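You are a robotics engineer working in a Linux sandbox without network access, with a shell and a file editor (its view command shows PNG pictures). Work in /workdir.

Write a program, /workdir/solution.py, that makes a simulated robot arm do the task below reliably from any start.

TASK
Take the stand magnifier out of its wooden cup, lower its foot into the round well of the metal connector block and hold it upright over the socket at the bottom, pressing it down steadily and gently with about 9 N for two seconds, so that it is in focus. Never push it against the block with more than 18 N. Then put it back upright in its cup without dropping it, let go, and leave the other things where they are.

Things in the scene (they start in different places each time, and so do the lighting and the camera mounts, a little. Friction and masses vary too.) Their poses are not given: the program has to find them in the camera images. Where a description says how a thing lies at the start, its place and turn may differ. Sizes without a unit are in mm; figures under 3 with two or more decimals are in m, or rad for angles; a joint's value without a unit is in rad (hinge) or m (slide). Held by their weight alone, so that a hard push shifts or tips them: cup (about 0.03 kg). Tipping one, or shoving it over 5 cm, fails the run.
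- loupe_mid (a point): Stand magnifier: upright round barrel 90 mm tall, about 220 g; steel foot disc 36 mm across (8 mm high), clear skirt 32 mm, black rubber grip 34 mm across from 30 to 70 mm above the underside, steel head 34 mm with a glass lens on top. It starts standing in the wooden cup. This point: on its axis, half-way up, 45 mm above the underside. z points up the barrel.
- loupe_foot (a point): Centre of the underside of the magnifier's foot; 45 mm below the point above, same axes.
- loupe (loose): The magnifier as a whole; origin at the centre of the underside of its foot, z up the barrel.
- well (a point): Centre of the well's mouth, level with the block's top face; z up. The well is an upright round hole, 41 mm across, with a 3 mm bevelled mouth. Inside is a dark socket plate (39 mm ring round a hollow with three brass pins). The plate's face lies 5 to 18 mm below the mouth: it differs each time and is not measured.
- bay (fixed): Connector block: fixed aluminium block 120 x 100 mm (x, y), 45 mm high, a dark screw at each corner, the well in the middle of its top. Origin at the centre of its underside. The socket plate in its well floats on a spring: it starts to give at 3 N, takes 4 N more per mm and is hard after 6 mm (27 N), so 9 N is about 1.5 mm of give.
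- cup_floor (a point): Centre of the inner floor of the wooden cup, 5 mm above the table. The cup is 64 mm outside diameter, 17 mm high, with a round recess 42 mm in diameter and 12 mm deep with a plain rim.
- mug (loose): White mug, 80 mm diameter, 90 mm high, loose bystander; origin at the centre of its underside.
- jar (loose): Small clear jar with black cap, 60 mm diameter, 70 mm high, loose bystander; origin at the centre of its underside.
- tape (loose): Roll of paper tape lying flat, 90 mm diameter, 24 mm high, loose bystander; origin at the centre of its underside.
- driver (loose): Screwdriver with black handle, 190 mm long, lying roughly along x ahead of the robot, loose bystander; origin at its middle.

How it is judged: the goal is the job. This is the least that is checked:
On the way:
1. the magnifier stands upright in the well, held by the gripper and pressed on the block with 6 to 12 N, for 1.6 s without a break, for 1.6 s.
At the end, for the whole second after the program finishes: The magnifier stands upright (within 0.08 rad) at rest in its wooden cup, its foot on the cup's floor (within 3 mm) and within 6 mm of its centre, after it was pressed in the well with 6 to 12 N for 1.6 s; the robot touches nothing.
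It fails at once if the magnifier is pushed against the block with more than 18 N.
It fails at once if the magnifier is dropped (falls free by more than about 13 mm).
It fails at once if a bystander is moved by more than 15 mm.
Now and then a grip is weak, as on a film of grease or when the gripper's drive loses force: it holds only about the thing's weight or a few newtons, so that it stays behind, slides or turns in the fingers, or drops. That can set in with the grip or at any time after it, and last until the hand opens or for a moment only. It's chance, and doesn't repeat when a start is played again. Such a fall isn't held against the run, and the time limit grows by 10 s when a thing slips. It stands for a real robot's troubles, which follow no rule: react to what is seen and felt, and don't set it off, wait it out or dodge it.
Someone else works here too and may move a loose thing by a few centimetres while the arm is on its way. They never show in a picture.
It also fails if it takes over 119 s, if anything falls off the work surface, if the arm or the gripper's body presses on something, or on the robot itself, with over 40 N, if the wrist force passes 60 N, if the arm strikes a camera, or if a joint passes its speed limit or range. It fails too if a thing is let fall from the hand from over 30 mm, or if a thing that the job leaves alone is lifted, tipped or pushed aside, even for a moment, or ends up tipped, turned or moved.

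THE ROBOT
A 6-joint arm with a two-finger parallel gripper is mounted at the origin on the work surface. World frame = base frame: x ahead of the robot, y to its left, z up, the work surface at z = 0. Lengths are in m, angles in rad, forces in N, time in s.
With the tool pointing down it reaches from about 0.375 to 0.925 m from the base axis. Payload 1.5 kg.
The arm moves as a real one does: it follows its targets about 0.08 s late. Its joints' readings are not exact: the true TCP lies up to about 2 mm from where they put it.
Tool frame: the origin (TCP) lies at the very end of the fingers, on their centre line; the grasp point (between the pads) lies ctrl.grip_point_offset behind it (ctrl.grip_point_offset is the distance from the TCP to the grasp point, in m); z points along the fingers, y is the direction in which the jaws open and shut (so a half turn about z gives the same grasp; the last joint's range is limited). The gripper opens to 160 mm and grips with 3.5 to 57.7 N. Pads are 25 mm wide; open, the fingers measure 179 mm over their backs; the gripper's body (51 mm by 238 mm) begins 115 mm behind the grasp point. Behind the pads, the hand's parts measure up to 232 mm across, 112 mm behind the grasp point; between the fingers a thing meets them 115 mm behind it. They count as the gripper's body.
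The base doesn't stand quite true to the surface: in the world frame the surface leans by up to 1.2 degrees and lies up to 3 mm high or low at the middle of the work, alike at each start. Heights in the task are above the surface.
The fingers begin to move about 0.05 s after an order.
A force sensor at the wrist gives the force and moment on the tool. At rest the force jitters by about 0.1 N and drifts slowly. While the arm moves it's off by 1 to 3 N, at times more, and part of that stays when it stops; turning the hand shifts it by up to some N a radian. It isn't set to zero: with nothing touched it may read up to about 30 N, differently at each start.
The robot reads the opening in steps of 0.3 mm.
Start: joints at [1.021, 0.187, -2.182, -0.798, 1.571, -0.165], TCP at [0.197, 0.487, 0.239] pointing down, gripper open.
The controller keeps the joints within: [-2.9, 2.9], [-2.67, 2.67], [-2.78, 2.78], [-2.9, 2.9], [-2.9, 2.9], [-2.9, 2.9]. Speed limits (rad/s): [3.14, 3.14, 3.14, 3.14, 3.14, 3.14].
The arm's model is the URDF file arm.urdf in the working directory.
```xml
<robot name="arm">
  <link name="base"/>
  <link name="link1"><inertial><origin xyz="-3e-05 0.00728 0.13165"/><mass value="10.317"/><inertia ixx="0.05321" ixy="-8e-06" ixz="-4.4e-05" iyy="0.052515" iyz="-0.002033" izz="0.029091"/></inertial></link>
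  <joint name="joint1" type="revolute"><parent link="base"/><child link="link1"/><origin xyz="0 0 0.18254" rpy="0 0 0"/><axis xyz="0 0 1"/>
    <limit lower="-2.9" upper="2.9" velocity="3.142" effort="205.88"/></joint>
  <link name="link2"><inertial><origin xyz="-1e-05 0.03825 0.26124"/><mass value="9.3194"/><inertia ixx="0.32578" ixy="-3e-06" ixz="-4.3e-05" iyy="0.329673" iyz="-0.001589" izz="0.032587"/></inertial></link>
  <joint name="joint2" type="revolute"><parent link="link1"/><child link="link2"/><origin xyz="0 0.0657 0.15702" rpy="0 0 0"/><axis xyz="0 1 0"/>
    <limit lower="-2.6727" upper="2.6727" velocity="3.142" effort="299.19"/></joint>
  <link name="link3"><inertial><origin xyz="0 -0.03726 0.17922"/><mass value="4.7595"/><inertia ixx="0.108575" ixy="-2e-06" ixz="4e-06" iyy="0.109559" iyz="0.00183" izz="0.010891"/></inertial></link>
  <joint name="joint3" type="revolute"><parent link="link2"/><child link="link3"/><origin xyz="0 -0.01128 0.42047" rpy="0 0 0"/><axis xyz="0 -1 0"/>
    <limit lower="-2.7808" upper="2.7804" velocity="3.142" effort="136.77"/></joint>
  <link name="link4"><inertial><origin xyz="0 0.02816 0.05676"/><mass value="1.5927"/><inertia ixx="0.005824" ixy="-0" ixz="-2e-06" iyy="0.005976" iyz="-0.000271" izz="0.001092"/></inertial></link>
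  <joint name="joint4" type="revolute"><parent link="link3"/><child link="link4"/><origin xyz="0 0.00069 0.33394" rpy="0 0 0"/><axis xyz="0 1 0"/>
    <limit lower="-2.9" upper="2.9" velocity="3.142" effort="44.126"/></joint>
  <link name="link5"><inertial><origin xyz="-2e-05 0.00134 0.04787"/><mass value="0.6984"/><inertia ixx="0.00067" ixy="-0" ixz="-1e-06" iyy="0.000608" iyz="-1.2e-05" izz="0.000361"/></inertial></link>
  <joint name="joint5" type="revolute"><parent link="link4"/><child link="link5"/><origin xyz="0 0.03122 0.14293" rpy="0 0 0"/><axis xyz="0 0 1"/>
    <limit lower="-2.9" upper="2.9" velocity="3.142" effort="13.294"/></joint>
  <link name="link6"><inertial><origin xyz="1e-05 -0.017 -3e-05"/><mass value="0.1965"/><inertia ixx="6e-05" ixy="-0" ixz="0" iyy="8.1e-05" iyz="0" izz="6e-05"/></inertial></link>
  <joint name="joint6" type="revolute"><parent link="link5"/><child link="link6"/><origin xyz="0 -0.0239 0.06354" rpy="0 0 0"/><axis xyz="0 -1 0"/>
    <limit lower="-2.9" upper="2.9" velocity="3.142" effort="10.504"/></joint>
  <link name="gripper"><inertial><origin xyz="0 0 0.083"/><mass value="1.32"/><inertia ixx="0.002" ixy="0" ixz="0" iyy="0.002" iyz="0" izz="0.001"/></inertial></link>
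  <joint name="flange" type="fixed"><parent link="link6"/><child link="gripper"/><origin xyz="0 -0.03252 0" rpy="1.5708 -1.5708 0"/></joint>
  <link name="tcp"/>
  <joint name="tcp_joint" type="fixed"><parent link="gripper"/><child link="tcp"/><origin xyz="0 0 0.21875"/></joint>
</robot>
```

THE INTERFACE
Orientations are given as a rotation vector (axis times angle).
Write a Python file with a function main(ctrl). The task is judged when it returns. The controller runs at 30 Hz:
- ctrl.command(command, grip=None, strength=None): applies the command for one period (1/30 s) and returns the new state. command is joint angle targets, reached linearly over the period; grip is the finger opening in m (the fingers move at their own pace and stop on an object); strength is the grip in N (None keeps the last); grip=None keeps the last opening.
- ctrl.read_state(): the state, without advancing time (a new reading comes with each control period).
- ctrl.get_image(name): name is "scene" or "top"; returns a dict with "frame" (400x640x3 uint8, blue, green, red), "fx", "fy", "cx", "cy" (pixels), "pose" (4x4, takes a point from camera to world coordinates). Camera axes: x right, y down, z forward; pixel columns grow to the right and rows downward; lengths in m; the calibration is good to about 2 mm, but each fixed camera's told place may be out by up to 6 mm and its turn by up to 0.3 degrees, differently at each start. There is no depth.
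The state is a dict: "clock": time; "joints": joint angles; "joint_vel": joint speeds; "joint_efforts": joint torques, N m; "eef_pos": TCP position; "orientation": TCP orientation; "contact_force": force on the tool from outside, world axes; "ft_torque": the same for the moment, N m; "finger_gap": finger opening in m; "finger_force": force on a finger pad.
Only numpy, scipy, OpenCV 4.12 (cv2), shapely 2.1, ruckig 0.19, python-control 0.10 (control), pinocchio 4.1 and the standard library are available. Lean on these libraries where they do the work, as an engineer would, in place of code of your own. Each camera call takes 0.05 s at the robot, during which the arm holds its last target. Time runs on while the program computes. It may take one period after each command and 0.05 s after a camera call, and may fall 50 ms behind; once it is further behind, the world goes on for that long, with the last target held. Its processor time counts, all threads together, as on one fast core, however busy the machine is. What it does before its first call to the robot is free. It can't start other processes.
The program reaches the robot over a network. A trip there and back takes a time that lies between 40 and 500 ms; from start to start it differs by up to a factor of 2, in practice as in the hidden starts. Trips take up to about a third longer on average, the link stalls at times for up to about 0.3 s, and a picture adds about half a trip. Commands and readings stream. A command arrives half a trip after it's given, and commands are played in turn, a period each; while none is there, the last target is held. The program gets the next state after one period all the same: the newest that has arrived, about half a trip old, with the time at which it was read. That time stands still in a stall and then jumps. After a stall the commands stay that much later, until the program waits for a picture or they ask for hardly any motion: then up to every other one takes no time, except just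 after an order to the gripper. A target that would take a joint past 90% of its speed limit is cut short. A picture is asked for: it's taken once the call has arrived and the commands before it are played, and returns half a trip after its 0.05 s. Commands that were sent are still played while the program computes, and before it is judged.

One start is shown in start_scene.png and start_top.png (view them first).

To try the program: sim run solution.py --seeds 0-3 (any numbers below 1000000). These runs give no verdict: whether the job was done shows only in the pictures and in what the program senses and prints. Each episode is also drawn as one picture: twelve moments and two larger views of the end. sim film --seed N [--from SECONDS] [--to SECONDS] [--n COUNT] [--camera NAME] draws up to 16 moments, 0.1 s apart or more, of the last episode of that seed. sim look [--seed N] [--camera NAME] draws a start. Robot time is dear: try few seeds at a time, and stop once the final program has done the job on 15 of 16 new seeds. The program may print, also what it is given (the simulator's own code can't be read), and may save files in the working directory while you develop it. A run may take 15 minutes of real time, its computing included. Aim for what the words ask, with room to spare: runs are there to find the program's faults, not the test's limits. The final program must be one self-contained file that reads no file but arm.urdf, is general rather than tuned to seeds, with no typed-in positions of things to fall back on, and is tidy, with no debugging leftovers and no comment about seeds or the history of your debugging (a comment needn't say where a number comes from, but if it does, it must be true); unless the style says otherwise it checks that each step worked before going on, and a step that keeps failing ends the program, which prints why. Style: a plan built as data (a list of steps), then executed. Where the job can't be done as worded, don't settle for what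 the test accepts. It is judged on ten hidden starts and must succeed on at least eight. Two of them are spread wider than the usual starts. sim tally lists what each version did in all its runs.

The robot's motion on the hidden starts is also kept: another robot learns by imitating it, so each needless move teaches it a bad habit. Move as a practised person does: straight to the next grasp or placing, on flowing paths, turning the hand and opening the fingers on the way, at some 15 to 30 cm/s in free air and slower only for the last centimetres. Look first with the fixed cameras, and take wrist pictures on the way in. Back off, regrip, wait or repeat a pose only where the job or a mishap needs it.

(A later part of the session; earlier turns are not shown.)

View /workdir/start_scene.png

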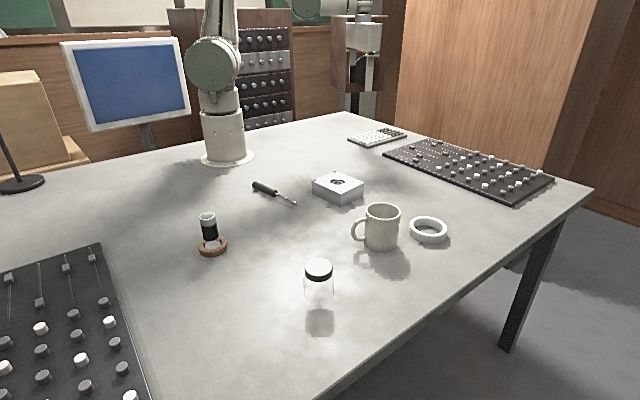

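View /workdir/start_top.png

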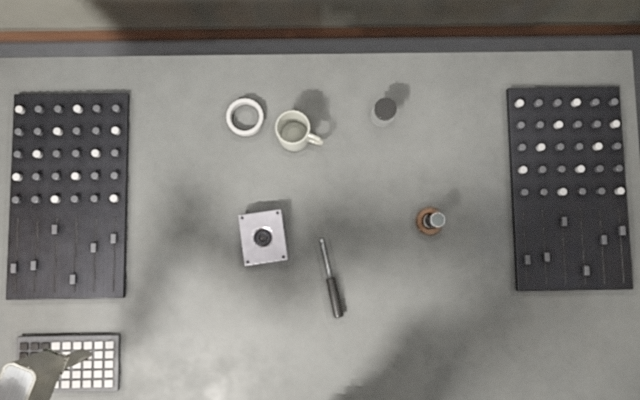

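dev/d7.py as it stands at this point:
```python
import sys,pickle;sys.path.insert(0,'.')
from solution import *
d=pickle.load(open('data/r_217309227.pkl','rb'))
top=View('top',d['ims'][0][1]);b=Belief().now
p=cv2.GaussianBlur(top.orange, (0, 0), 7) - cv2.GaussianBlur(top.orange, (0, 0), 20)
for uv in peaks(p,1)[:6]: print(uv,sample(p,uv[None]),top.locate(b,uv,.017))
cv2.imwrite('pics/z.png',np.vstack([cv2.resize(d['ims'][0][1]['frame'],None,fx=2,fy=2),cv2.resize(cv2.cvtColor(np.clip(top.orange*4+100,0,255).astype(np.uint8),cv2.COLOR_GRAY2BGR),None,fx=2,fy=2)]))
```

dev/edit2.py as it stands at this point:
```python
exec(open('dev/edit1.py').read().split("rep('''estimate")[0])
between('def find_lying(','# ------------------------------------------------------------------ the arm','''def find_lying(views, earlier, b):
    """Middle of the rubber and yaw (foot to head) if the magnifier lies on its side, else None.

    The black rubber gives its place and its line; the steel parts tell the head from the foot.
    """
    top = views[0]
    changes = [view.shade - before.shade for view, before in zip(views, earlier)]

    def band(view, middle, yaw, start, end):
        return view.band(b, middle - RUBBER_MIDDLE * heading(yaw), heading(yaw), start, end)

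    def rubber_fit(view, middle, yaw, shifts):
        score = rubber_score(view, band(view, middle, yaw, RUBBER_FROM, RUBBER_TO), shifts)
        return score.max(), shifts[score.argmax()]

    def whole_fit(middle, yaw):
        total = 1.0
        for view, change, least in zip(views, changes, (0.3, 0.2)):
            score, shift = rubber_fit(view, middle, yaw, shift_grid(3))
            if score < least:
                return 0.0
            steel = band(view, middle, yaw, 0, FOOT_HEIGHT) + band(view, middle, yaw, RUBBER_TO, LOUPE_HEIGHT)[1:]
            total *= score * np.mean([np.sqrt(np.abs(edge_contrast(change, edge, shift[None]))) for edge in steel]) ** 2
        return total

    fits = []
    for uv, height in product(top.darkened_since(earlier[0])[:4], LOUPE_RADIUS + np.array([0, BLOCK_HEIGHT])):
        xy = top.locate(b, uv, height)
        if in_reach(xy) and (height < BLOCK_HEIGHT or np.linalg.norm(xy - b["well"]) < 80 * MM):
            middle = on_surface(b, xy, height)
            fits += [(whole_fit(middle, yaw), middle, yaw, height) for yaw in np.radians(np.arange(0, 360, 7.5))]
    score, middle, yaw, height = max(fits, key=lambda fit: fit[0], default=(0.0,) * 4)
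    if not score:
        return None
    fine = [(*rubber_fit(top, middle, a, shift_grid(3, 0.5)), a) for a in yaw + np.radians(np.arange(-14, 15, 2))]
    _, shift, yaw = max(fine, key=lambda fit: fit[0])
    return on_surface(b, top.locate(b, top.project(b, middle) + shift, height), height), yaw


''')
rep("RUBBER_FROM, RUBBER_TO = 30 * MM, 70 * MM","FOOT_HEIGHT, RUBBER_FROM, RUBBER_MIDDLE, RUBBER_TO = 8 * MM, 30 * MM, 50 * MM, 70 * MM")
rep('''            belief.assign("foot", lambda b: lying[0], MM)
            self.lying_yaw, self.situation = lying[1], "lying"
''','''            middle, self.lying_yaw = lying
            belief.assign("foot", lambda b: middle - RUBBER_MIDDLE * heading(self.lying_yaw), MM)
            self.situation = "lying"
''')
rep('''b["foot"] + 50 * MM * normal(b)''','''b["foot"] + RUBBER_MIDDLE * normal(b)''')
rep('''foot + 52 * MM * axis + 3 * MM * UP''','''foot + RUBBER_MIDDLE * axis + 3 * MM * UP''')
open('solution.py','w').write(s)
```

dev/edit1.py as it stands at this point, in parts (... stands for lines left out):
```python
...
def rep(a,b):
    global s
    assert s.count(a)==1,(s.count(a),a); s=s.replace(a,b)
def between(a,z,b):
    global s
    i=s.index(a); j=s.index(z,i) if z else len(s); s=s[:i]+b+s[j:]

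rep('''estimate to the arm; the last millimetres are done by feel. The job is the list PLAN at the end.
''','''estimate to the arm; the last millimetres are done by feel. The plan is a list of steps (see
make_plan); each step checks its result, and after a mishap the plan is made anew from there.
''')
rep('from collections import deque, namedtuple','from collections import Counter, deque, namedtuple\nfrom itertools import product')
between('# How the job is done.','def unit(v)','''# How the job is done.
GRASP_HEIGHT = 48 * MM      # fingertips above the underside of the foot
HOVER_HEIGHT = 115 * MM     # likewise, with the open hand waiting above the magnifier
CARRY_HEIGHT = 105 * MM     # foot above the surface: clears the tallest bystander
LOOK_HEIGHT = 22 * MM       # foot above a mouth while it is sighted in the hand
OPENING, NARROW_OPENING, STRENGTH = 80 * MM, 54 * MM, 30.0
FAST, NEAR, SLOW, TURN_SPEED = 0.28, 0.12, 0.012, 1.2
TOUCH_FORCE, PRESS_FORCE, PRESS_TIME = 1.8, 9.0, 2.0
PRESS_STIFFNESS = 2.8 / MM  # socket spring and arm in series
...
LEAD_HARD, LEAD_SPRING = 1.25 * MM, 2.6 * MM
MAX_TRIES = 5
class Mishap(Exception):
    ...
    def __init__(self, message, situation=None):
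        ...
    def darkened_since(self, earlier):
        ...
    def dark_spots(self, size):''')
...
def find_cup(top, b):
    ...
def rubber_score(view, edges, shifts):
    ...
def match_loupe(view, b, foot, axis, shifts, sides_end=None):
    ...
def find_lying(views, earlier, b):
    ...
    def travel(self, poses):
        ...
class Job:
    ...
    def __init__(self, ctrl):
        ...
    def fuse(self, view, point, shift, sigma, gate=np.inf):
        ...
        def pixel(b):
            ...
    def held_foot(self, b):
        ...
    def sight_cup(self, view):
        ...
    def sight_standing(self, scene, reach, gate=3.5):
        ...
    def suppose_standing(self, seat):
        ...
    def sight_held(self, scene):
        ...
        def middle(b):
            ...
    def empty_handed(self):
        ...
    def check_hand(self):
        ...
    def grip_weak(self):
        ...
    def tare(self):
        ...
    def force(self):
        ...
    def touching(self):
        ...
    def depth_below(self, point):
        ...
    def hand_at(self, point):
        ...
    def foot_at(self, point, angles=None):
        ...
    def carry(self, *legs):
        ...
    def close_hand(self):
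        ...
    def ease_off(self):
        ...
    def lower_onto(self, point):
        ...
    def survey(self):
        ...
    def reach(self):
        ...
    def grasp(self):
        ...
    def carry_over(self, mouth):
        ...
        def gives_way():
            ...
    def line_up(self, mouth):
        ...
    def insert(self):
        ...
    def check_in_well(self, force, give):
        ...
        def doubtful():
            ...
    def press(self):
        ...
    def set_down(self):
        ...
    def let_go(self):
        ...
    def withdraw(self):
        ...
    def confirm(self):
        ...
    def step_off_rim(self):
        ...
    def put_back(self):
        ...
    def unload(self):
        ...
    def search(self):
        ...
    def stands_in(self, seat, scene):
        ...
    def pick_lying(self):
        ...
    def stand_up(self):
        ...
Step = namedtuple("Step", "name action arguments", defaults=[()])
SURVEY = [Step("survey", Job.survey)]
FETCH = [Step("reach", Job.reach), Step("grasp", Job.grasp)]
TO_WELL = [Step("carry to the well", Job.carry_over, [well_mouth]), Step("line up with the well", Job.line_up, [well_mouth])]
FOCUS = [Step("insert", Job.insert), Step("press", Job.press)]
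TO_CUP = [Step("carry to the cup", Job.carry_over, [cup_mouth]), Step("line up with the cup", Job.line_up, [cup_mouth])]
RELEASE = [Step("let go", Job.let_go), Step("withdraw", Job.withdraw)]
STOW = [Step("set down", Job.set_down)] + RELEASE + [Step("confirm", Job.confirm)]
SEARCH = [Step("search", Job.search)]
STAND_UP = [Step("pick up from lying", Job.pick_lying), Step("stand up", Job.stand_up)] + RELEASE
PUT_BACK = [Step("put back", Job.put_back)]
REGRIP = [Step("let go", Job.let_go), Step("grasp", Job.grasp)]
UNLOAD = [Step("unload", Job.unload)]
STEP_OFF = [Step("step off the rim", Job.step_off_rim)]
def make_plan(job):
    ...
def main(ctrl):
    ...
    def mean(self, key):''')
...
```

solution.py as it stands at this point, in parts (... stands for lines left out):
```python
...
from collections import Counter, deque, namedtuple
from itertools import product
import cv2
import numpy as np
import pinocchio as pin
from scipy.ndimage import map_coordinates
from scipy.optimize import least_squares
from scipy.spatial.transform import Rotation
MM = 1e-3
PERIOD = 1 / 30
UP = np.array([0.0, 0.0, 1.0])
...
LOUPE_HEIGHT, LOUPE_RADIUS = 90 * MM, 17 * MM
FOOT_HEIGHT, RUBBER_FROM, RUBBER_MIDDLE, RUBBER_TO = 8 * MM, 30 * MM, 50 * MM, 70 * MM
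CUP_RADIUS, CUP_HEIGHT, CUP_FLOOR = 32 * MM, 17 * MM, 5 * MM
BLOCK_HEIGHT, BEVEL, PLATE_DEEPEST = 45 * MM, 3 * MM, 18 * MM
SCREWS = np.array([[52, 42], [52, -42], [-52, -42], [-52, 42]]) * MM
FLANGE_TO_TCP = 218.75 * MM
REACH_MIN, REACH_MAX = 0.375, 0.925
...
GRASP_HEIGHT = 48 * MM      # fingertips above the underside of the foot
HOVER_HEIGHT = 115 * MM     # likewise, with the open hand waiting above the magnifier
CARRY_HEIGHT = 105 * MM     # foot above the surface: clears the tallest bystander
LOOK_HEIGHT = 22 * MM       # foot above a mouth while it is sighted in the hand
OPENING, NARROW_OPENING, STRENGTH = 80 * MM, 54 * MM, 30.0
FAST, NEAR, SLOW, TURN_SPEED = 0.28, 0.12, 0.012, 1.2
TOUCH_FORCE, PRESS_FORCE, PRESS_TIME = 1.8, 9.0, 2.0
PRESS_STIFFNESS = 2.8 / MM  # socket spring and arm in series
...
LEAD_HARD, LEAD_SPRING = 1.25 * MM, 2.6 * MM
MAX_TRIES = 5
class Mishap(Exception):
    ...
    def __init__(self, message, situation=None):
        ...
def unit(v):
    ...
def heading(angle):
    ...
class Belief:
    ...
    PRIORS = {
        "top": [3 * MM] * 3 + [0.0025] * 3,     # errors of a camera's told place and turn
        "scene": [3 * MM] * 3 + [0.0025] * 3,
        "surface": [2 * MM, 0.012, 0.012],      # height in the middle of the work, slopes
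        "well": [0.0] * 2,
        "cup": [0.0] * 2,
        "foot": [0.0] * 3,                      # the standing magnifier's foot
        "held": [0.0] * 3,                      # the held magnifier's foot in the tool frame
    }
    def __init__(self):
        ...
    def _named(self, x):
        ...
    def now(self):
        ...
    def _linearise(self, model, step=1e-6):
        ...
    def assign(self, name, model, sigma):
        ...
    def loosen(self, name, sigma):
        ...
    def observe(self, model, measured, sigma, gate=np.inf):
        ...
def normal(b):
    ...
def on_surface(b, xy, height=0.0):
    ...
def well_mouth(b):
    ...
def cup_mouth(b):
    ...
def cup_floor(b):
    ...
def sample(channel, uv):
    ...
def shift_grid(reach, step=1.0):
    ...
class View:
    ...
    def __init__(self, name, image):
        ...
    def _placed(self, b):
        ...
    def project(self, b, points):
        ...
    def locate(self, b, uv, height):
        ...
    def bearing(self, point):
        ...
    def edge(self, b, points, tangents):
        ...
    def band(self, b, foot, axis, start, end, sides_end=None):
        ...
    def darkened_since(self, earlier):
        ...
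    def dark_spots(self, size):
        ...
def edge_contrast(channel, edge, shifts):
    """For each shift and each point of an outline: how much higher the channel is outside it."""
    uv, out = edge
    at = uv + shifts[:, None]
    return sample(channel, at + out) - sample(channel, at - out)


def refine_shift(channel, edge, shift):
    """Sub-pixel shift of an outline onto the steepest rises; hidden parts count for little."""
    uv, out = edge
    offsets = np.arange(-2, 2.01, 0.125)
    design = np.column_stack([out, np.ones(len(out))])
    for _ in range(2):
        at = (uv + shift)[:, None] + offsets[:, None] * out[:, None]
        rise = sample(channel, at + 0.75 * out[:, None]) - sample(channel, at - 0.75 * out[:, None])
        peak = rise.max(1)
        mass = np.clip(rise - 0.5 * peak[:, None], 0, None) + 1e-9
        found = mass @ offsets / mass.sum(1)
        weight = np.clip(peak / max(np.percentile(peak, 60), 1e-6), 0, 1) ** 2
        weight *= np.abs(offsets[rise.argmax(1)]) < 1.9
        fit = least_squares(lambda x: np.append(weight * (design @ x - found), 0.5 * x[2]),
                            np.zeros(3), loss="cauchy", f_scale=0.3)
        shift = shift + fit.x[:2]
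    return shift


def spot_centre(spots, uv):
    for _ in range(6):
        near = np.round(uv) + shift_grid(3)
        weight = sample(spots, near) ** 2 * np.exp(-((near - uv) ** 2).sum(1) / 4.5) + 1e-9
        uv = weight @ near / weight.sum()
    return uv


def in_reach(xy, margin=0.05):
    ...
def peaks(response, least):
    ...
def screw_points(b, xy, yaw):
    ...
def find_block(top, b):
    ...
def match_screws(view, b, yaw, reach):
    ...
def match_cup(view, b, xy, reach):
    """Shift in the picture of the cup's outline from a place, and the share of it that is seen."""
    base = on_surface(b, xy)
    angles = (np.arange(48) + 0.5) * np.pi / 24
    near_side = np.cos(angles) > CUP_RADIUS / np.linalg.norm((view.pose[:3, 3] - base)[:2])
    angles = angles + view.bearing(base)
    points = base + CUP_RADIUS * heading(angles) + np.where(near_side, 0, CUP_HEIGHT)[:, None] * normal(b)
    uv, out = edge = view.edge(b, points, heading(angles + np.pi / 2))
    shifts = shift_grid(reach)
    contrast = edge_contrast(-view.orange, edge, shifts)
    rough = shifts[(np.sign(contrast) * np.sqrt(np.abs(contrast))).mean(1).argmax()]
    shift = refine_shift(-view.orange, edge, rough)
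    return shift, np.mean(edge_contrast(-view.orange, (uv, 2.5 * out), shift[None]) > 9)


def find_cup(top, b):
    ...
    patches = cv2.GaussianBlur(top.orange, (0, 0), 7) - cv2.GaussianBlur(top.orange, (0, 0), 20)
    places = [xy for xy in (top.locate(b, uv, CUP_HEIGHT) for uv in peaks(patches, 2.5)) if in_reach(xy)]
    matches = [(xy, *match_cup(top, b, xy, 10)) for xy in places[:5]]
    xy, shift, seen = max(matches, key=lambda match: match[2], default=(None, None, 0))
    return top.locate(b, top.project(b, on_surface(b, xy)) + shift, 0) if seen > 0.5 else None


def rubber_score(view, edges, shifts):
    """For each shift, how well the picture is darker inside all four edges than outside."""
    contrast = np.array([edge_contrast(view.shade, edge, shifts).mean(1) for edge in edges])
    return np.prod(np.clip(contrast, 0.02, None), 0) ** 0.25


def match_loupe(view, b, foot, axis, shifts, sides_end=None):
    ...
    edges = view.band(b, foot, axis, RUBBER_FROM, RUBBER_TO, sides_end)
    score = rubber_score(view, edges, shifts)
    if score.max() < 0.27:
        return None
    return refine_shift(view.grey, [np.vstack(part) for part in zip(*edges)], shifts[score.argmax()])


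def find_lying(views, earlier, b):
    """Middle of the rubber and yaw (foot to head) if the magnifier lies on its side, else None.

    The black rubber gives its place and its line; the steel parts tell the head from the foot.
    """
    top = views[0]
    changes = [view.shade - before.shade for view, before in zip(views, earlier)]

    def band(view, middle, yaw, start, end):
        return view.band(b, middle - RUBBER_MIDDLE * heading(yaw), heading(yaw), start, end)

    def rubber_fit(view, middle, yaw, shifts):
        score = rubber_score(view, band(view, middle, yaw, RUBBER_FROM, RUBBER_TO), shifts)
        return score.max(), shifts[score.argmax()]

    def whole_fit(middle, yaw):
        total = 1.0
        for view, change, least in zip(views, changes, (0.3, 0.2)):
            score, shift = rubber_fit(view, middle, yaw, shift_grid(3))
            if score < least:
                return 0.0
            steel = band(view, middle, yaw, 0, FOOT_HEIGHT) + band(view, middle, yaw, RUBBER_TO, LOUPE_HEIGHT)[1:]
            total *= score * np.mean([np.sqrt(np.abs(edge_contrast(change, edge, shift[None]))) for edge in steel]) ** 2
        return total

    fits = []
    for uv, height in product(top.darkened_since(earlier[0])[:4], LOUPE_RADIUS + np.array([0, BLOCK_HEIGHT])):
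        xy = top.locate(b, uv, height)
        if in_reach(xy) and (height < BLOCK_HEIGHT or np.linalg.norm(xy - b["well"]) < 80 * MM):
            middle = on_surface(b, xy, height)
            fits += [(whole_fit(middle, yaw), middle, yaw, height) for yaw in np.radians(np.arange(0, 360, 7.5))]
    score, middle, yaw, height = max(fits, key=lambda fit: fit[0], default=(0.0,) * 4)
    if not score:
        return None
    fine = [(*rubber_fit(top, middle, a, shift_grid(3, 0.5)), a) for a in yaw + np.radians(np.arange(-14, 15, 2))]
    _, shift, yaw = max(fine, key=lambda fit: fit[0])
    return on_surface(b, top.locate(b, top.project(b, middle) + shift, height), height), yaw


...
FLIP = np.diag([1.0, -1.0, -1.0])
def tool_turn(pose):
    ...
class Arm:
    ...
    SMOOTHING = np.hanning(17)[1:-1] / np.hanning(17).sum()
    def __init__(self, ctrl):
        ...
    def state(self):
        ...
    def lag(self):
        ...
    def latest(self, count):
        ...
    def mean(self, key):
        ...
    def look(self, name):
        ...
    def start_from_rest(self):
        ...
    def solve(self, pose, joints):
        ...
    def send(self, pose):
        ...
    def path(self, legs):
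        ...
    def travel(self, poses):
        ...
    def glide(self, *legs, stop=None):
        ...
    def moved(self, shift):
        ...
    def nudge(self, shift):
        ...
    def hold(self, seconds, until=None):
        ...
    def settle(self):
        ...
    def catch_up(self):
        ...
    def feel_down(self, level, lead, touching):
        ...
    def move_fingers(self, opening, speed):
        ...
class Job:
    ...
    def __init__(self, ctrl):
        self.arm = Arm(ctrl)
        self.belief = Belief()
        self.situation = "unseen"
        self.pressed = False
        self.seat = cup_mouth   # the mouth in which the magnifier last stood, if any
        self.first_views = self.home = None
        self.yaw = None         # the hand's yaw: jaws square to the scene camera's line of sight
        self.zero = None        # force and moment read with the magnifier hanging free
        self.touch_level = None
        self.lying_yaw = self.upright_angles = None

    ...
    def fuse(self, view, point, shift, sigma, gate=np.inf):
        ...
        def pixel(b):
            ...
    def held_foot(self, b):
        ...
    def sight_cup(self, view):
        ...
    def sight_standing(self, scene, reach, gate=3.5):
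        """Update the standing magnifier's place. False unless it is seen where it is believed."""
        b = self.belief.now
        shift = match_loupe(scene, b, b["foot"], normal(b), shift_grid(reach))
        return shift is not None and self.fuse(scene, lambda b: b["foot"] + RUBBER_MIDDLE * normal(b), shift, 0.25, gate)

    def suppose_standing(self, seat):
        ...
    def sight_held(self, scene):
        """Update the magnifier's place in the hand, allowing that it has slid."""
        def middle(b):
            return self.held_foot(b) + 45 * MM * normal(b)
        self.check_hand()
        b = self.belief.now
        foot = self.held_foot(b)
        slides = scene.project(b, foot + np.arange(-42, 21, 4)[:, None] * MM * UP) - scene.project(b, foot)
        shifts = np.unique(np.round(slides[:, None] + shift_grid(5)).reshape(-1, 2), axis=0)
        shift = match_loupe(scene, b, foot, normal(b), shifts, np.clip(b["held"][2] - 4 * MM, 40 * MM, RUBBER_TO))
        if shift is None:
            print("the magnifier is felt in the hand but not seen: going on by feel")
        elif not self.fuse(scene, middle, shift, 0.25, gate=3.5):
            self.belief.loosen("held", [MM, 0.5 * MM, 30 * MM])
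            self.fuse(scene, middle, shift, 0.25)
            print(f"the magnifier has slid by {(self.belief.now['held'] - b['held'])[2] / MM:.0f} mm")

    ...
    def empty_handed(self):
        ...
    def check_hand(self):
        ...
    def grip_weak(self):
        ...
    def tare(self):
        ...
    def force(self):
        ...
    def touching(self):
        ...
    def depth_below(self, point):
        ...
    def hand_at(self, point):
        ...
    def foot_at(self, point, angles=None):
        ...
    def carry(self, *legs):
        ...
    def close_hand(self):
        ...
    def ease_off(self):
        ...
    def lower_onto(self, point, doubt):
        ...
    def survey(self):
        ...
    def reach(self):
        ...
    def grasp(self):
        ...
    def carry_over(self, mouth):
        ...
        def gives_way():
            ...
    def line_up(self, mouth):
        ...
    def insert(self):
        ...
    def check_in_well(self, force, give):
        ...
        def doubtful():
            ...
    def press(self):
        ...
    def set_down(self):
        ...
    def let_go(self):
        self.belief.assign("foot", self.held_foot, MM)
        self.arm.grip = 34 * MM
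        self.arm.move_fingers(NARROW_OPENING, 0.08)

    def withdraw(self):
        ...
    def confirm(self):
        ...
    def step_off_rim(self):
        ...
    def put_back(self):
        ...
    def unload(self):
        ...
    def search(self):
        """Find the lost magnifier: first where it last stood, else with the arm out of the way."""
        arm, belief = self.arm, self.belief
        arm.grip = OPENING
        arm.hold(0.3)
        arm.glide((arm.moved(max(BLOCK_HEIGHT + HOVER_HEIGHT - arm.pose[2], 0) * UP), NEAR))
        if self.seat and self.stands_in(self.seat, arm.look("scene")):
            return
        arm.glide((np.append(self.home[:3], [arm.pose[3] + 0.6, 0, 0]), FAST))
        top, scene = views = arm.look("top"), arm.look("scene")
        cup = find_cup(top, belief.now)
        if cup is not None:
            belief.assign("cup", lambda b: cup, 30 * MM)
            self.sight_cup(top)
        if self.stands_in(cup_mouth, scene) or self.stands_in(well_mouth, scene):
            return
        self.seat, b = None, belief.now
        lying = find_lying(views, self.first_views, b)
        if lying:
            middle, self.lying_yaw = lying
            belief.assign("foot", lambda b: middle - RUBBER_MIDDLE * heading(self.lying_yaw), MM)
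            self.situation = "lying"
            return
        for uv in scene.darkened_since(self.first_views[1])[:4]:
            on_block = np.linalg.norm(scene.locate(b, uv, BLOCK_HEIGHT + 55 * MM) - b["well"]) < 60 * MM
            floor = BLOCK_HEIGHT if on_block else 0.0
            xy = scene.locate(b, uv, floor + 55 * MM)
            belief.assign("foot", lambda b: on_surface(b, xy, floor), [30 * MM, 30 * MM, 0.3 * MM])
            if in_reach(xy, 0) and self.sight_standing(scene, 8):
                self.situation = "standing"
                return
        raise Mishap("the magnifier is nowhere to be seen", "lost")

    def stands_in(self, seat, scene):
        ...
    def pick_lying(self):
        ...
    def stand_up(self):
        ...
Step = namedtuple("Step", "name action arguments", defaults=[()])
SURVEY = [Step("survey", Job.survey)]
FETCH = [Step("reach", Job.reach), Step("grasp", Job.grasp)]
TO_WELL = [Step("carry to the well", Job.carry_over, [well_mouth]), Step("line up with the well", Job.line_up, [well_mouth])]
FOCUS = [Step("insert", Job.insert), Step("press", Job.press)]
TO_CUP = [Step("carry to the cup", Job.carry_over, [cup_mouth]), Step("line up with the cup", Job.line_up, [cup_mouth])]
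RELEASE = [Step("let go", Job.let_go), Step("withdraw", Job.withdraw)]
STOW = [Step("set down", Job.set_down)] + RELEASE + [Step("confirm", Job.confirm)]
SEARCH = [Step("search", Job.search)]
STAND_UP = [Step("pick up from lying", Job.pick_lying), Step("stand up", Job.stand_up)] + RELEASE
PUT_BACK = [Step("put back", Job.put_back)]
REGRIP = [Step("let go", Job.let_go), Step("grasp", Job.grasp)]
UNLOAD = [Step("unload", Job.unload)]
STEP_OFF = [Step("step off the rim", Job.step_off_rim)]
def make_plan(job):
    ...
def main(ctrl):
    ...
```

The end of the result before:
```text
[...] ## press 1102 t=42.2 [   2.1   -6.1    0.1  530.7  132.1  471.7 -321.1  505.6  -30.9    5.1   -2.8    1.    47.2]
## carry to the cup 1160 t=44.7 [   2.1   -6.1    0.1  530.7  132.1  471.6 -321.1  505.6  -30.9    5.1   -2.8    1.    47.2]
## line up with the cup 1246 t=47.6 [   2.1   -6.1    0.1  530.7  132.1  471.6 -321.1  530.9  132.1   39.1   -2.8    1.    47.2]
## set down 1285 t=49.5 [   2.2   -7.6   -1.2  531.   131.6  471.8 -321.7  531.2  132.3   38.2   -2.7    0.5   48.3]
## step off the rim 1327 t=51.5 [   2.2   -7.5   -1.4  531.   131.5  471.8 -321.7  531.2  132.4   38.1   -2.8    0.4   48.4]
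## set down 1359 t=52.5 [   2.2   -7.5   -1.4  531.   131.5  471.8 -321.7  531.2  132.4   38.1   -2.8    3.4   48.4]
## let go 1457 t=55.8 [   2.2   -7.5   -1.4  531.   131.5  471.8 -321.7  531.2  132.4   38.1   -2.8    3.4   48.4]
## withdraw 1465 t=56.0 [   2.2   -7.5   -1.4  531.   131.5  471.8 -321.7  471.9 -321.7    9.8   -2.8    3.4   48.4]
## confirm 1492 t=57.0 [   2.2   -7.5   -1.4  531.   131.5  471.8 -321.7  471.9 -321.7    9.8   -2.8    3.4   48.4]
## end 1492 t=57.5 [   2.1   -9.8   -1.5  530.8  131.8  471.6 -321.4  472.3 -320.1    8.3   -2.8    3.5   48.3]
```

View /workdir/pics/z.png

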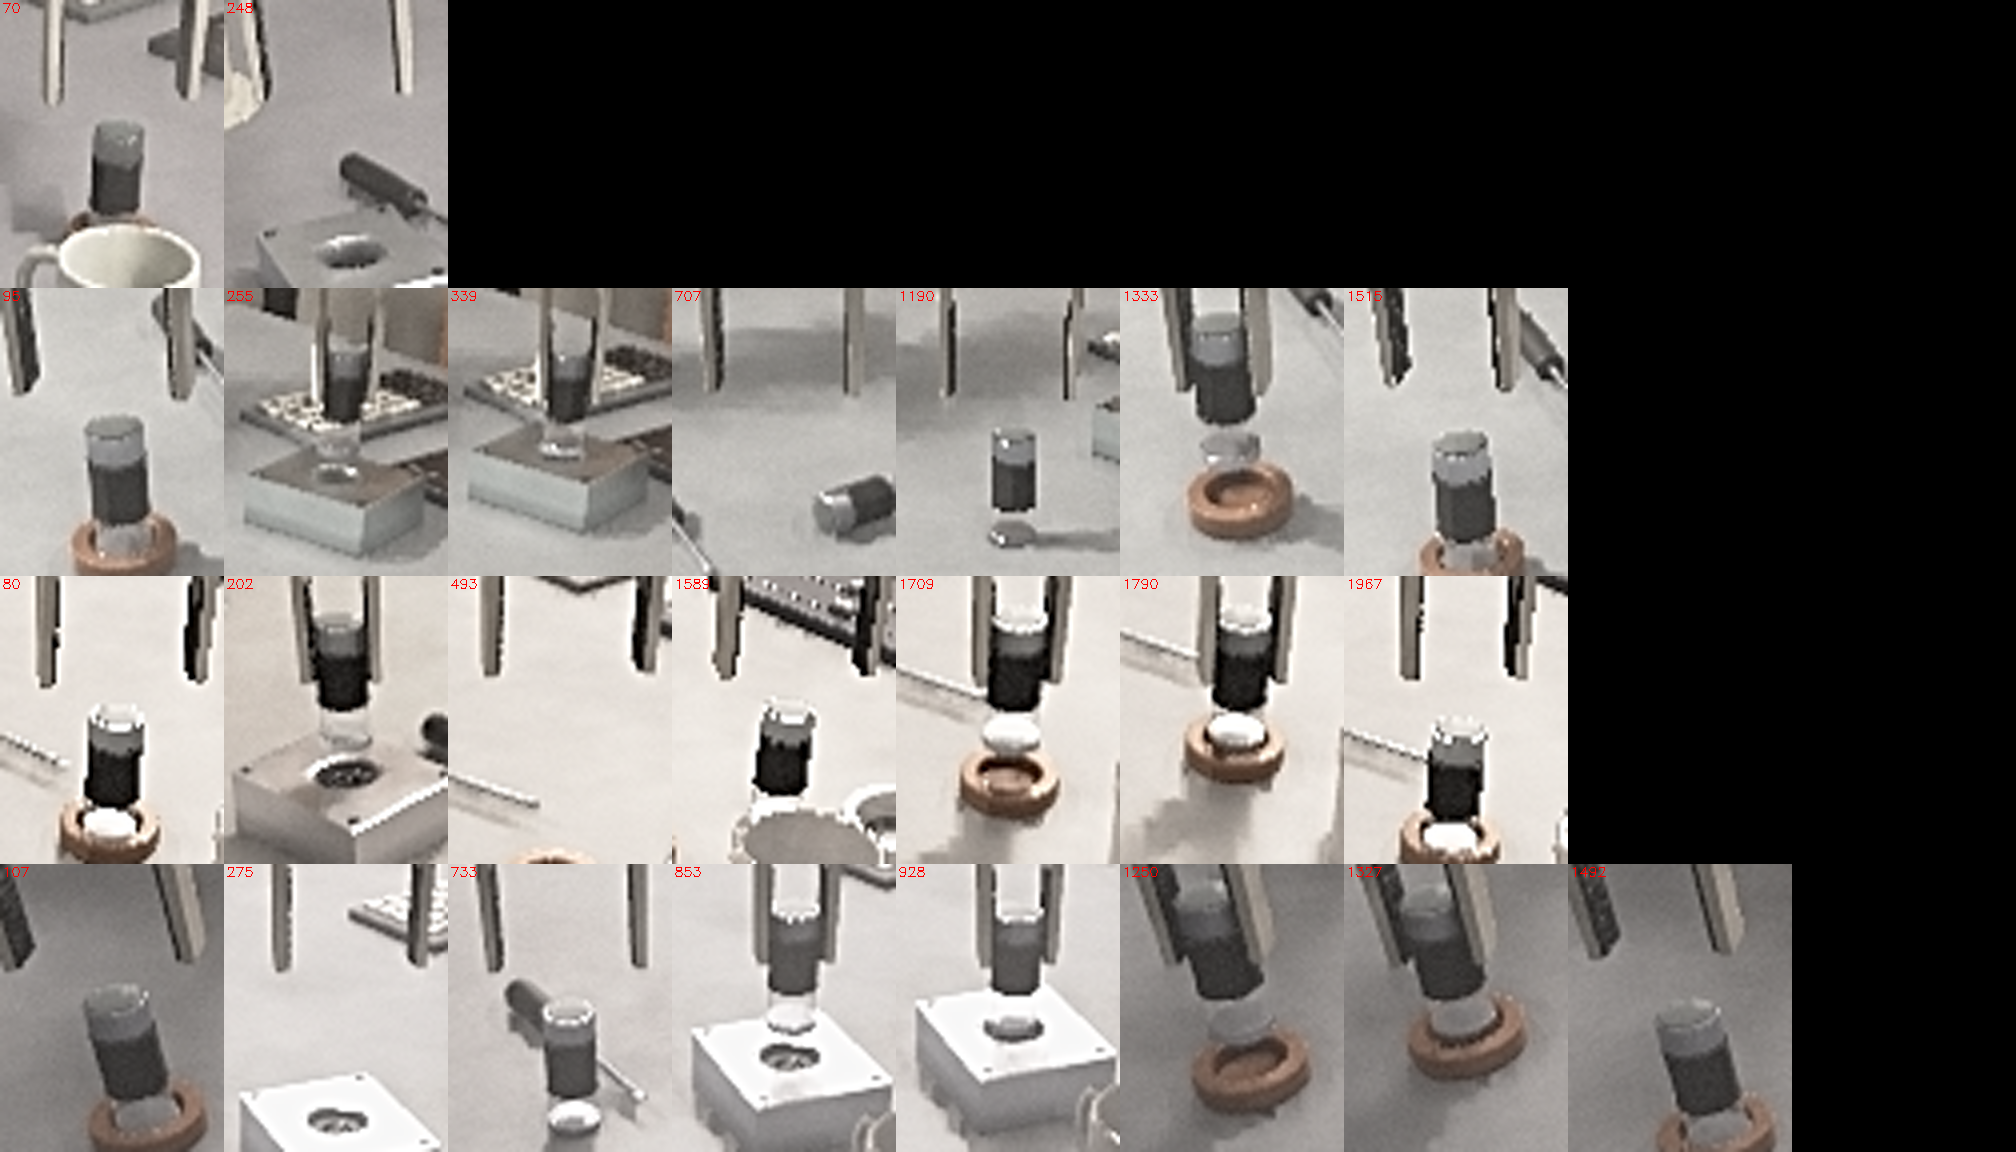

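```bash
cd /workdir; cat > dev/d7.py <<'E'
import sys,pickle;sys.path.insert(0,'.')
from solution import *
np.set_printoptions(precision=2,suppress=True,linewidth=200)
d=pickle.load(open('data/r_217647557.pkl','rb'));I=d['ims']
b=I[2][3];o=[]
for k in (1,2):
    v=View('scene',I[k][1]);E=v.band(b,b['foot'],normal(b),.03,.07);sh=shift_grid(9);sc=rubber_score(v,E,sh)
    for j in np.argsort(-sc)[:3]: print(sh[j],sc[j],refine_shift(v.grey,[np.vstack(p) for p in zip(*E)],sh[j]))
    c=v.project(b,b['foot']+.045*UP).astype(int)-30;im=cv2.resize(I[k][1]['frame'][c[1]:c[1]+60,c[0]:c[0]+60],None,fx=10,fy=10,interpolation=cv2.INTER_NEAREST)
    for uv,_ in E:
        for p in uv: cv2.circle(im,tuple(((p-c+.5)*10).astype(int)),2,(0,255,0),-1)
    o.append(im)
t=View('top',I[0][1]);xy,yaw=find_block(t,b);c=v.project(b,well_mouth(b)).astype(int)-30
im=cv2.resize(I[1][1]['frame'][c[1]:c[1]+60,c[0]:c[0]+60],None,fx=10,fy=10,interpolation=cv2.INTER_NEAREST)
for p in v.project(b,screw_points(b,b['well'],yaw)): cv2.circle(im,tuple(((p-c+.5)*10).astype(int)),2,(0,255,0),-1)
cv2.imwrite('pics/z.png',np.hstack(o+[im]))
E
python dev/d7.py
```

View /workdir/pics/z.png

```text
[ 0. -2.] 0.65803564 [-0.14  0.03]
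[ 0. -1.] 0.6358888 [-0.13  0.14]
[0. 0.] 0.5643379 [-0.13  0.14]
[ 0. -2.] 0.6519492 [-0.02 -1.51]
[ 0. -1.] 0.6087499 [-0.16  0.28]
[0. 0.] 0.5416752 [-0.16  0.28]
```

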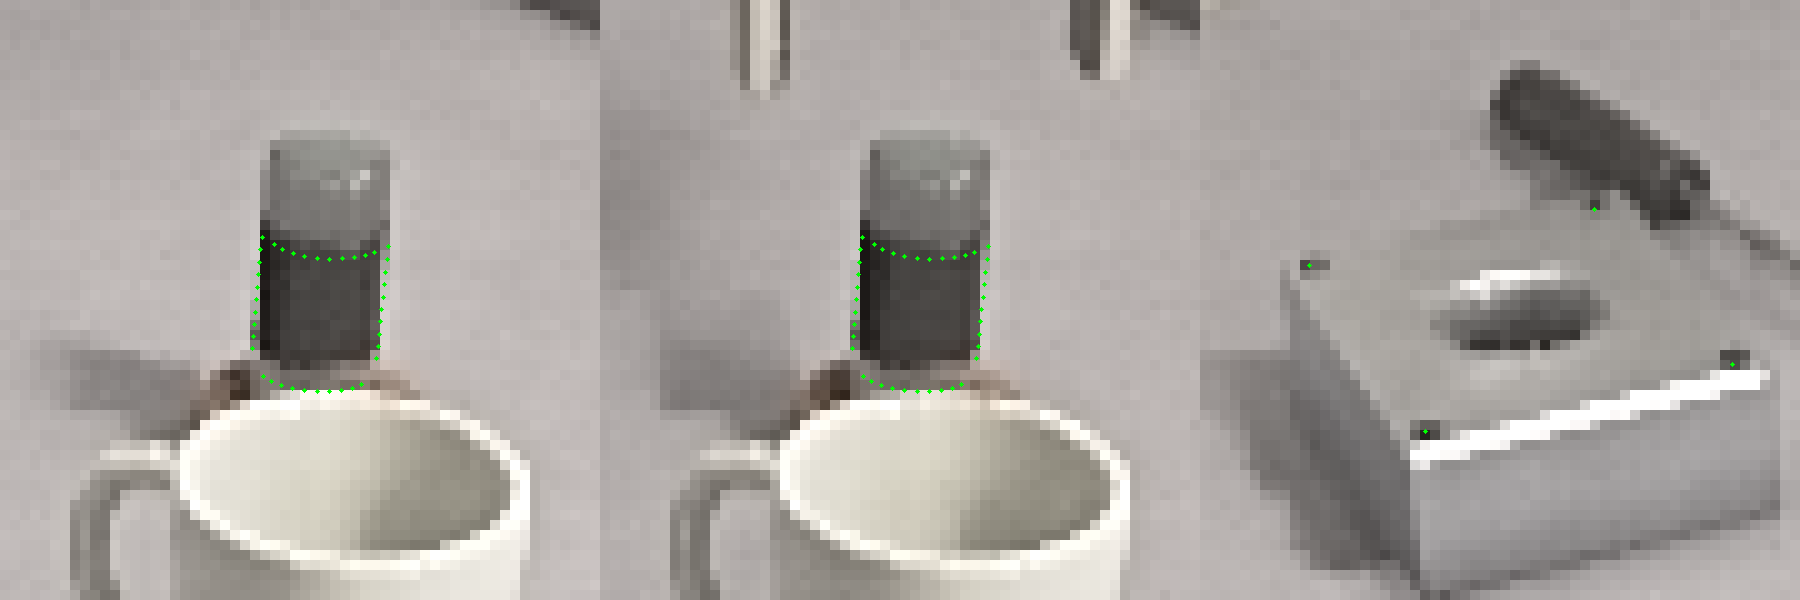

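```bash
cd /workdir; cat > dev/edit3.py <<'E'
exec(open('dev/edit1.py').read().split("rep('''estimate")[0])
between('def refine_shift(','def spot_centre','''def refine_shift(channel, edge, shift, blur):
    """Sub-pixel shift of an outline onto the steepest rises; hidden parts count for little."""
    uv, out = edge
    offsets = blur * np.linspace(-1, 1, 33)
    design = np.column_stack([out, np.ones(len(out))])
    half_step = 0.375 * blur * out[:, None]
    for _ in range(3):
        at = (uv + shift)[:, None] + offsets[:, None] * out[:, None]
        rise = sample(channel, at + half_step) - sample(channel, at - half_step)
        peak = rise.max(1)
        mass = np.clip(rise - 0.5 * peak[:, None], 0, None) + 1e-9
        found = mass @ offsets / mass.sum(1)
        weight = np.clip(peak / max(np.percentile(peak, 30), 0.4 * peak.mean(), 1e-6), 0, 1) ** 2
        weight *= np.abs(offsets[rise.argmax(1)]) < 0.95 * blur
        fit = least_squares(lambda x: np.append(weight * (design @ x - found), 0.5 * x[2]),
                            np.zeros(3), loss="cauchy", f_scale=0.3)
        shift = shift + fit.x[:2]
    return shift


''')
rep("refine_shift(-view.orange, edge, rough)","refine_shift(-view.orange, edge, rough, blur=2.0)")
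between('def rubber_score(','def find_lying','''def rubber_score(view, edges, shifts, hidden=0):
    """For each shift, how well the picture is evenly dark inside the four edges and lighter outside.

    The first edge, the lower one, may be hidden by up to `hidden` pixels behind a nearer thing.
    """
    def inside(edge):
        return sample(view.shade, edge[0] - edge[1] + shifts[:, None])

    def contrast(edge):
        return (edge_contrast(view.shade, edge, shifts) - np.maximum(inside(edge) - dark, 0)).mean(1)

    dark = np.median(np.hstack([inside(edge) for edge in edges]), 1, keepdims=True) + 0.15
    (uv, out), others = edges[0], edges[1:]
    lower = np.max([contrast((uv - k * out.mean(0), out)) * (0.7 if k else 1) for k in range(hidden + 1)], 0)
    return np.prod(np.clip([lower] + [contrast(edge) for edge in others], 0.02, None), 0) ** 0.25


def match_loupe(view, b, foot, shifts, sides_end=None, hidden=0):
    """Shift in the picture of the upright magnifier's rubber from a place; None if it is not there."""
    edges = view.band(b, foot, normal(b), RUBBER_FROM, RUBBER_TO, sides_end)
    score = rubber_score(view, edges, shifts, hidden)
    if score.max() < 0.22:
        return None
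    shifts = shifts[score.argmax()] + shift_grid(0.5, 0.5)
    rough = shifts[rubber_score(view, edges, shifts, hidden).argmax()]
    return refine_shift(view.grey, [np.vstack(part) for part in zip(*edges)], rough, blur=1.3)


''')
rep('match_loupe(scene, b, b["foot"], normal(b), shift_grid(reach))','match_loupe(scene, b, b["foot"], shift_grid(reach), hidden=7)')
rep('match_loupe(scene, b, foot, normal(b), shifts,','match_loupe(scene, b, foot, shifts,')
rep('''        self.belief.assign("foot", self.held_foot, MM)
        self.arm.grip''','''        if self.seat:
            self.belief.assign("foot", self.held_foot, MM)
        else:
            self.belief.assign("foot", lambda b: on_surface(b, self.held_foot(b), self.floor), [6 * MM, 6 * MM, 0.1 * MM])
        self.arm.grip''')
rep('''        self.first_views = self.home = None''','''        self.floor = 0.0        # else the height of what it stood or lay on
        self.first_views = self.home = None''')
rep('''            middle, self.lying_yaw = lying
''','''            middle, self.lying_yaw, self.floor = lying
''')
rep('''+ shift, height), height), yaw''','''+ shift, height), height), yaw, height - LOUPE_RADIUS''')
rep('''    """Middle of the rubber and yaw (foot to head) if the magnifier lies on its side, else None.''','''    """Middle of the rubber, yaw (foot to head) and floor height of the magnifier if it lies, else None.''')
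rep('''            floor = BLOCK_HEIGHT if on_block else 0.0
            xy = scene.locate(b, uv, floor + 55 * MM)
            belief.assign("foot", lambda b: on_surface(b, xy, floor),''','''            self.floor = BLOCK_HEIGHT if on_block else 0.0
            xy = scene.locate(b, uv, self.floor + 55 * MM)
            belief.assign("foot", lambda b: on_surface(b, xy, self.floor),''')
open('solution.py','w').write(s)
E
python dev/edit3.py
cat > dev/occ.py <<'E'
import sys,pickle,glob,time;sys.path.insert(0,'.')
from solution import *
np.set_printoptions(precision=1,suppress=True,linewidth=220)
for f in sorted(glob.glob('data/r_*')):
    d=pickle.load(open(f,'rb'));I=d['ims']
    if I[2][0]!='scene':continue
    b=I[2][3];im=I[2][1];v=View('scene',im);E=v.band(b,b['foot'],normal(b),.03,.07);low=E[0][0][4:6].mean(0)
    t=time.time();r=match_loupe(v,b,b['foot'],shift_grid(28),hidden=7);t=time.time()-t
    sh=shift_grid(28);sc=rubber_score(v,E,sh,7);o=[]
    for k in (-1,1,2,4,6):
        fr=im['frame'].copy();c=(low+r+[3,10-k])*16
        cv2.ellipse(fr,tuple(c.astype(int)),(19*16,10*16),0,0,360,(200,200,200),-1,cv2.LINE_AA,4);cv2.ellipse(fr,tuple(c.astype(int)),(18*16,9*16),0,0,360,(250,250,250),1,cv2.LINE_AA,4)
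        m=match_loupe(View('scene',dict(im,frame=fr)),b,b['foot'],shift_grid(9),hidden=7);o.append(None if m is None else m-r)
    print(f[-13:],r,'%.2fs best %.2f other %.2f'%(t,sc.max(),sc[np.abs(sh-r).max(1)>5].max()),*o)
E
python dev/occ.py
```

```text
217153808.pkl [ 0.1 -0.1] 0.05s best 0.84 other 0.29 [0.  0.3] [-0.1 -0.5] [-0.  -0.4] [-0.  -0.2] [-0.  -0.2]
217160823.pkl [ 0.1 -0.2] 0.05s best 1.16 other 0.35 [-0.   0.2] [ 0.1 -1. ] [ 0. -0.] [-0.  0.] [ 0.7 -5.6]
217162803.pkl [-0.2  0.1] 0.05s best 1.02 other 0.26 [0.  0.1] [ 0.  -0.1] [0.  0.4] [0.  0.4] [0.1 0.4]
217169056.pkl [ 0.1 -0.1] 0.05s best 0.71 other 0.25 [0.  0.1] [-0.  -0.4] [-0.  -0.3] [-0.  -0.1] [ 0.  -0.1]
217313820.pkl [0.  0.1] 0.06s best 1.00 other 0.31 [0.1 0.4] [-0.1 -0.8] [0.1 0.4] [0.1 0.4] [0.1 0.3]
217314082.pkl [ 0.  -0.2] 0.05s best 0.82 other 0.30 [ 0.  -0.1] [ 0.  -0.3] [ 0.  -0.2] [ 0. -0.] [-0. -0.]
217314637.pkl [ 0. -0.] 0.05s best 0.81 other 0.32 [-0.  -0.1] [-0.  -0.2] [0. 0.] [0.  0.1] [0.  0.1]
217647557.pkl [ 0.  -1.7] 0.05s best 0.63 other 0.20 [-0.   0.4] [ 0.1 -1. ] [0. 0.] [-0.   0.1] [-0.  0.]
217686291.pkl [ 0.1 -0.1] 0.05s best 0.73 other 0.24 [0.  0.1] [-0.  -0.3] [-0.  -0.3] [-0. -0.] [ 0. -0.]
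217686754.pkl [ 0.  -0.1] 0.05s best 0.55 other 0.19 [0.  0.2] [-0.1 -0.4] [-0.1 -0.3] [-0.1 -0.2] [-0.  -0.2]
217702024.pkl [-0.  -0.1] 0.05s best 1.36 other 0.44 [0.  0.1] [ 0.1 -0.7] [ 0.  -0.3] [ 0.  -0.2] [-0.  -0.3]
```

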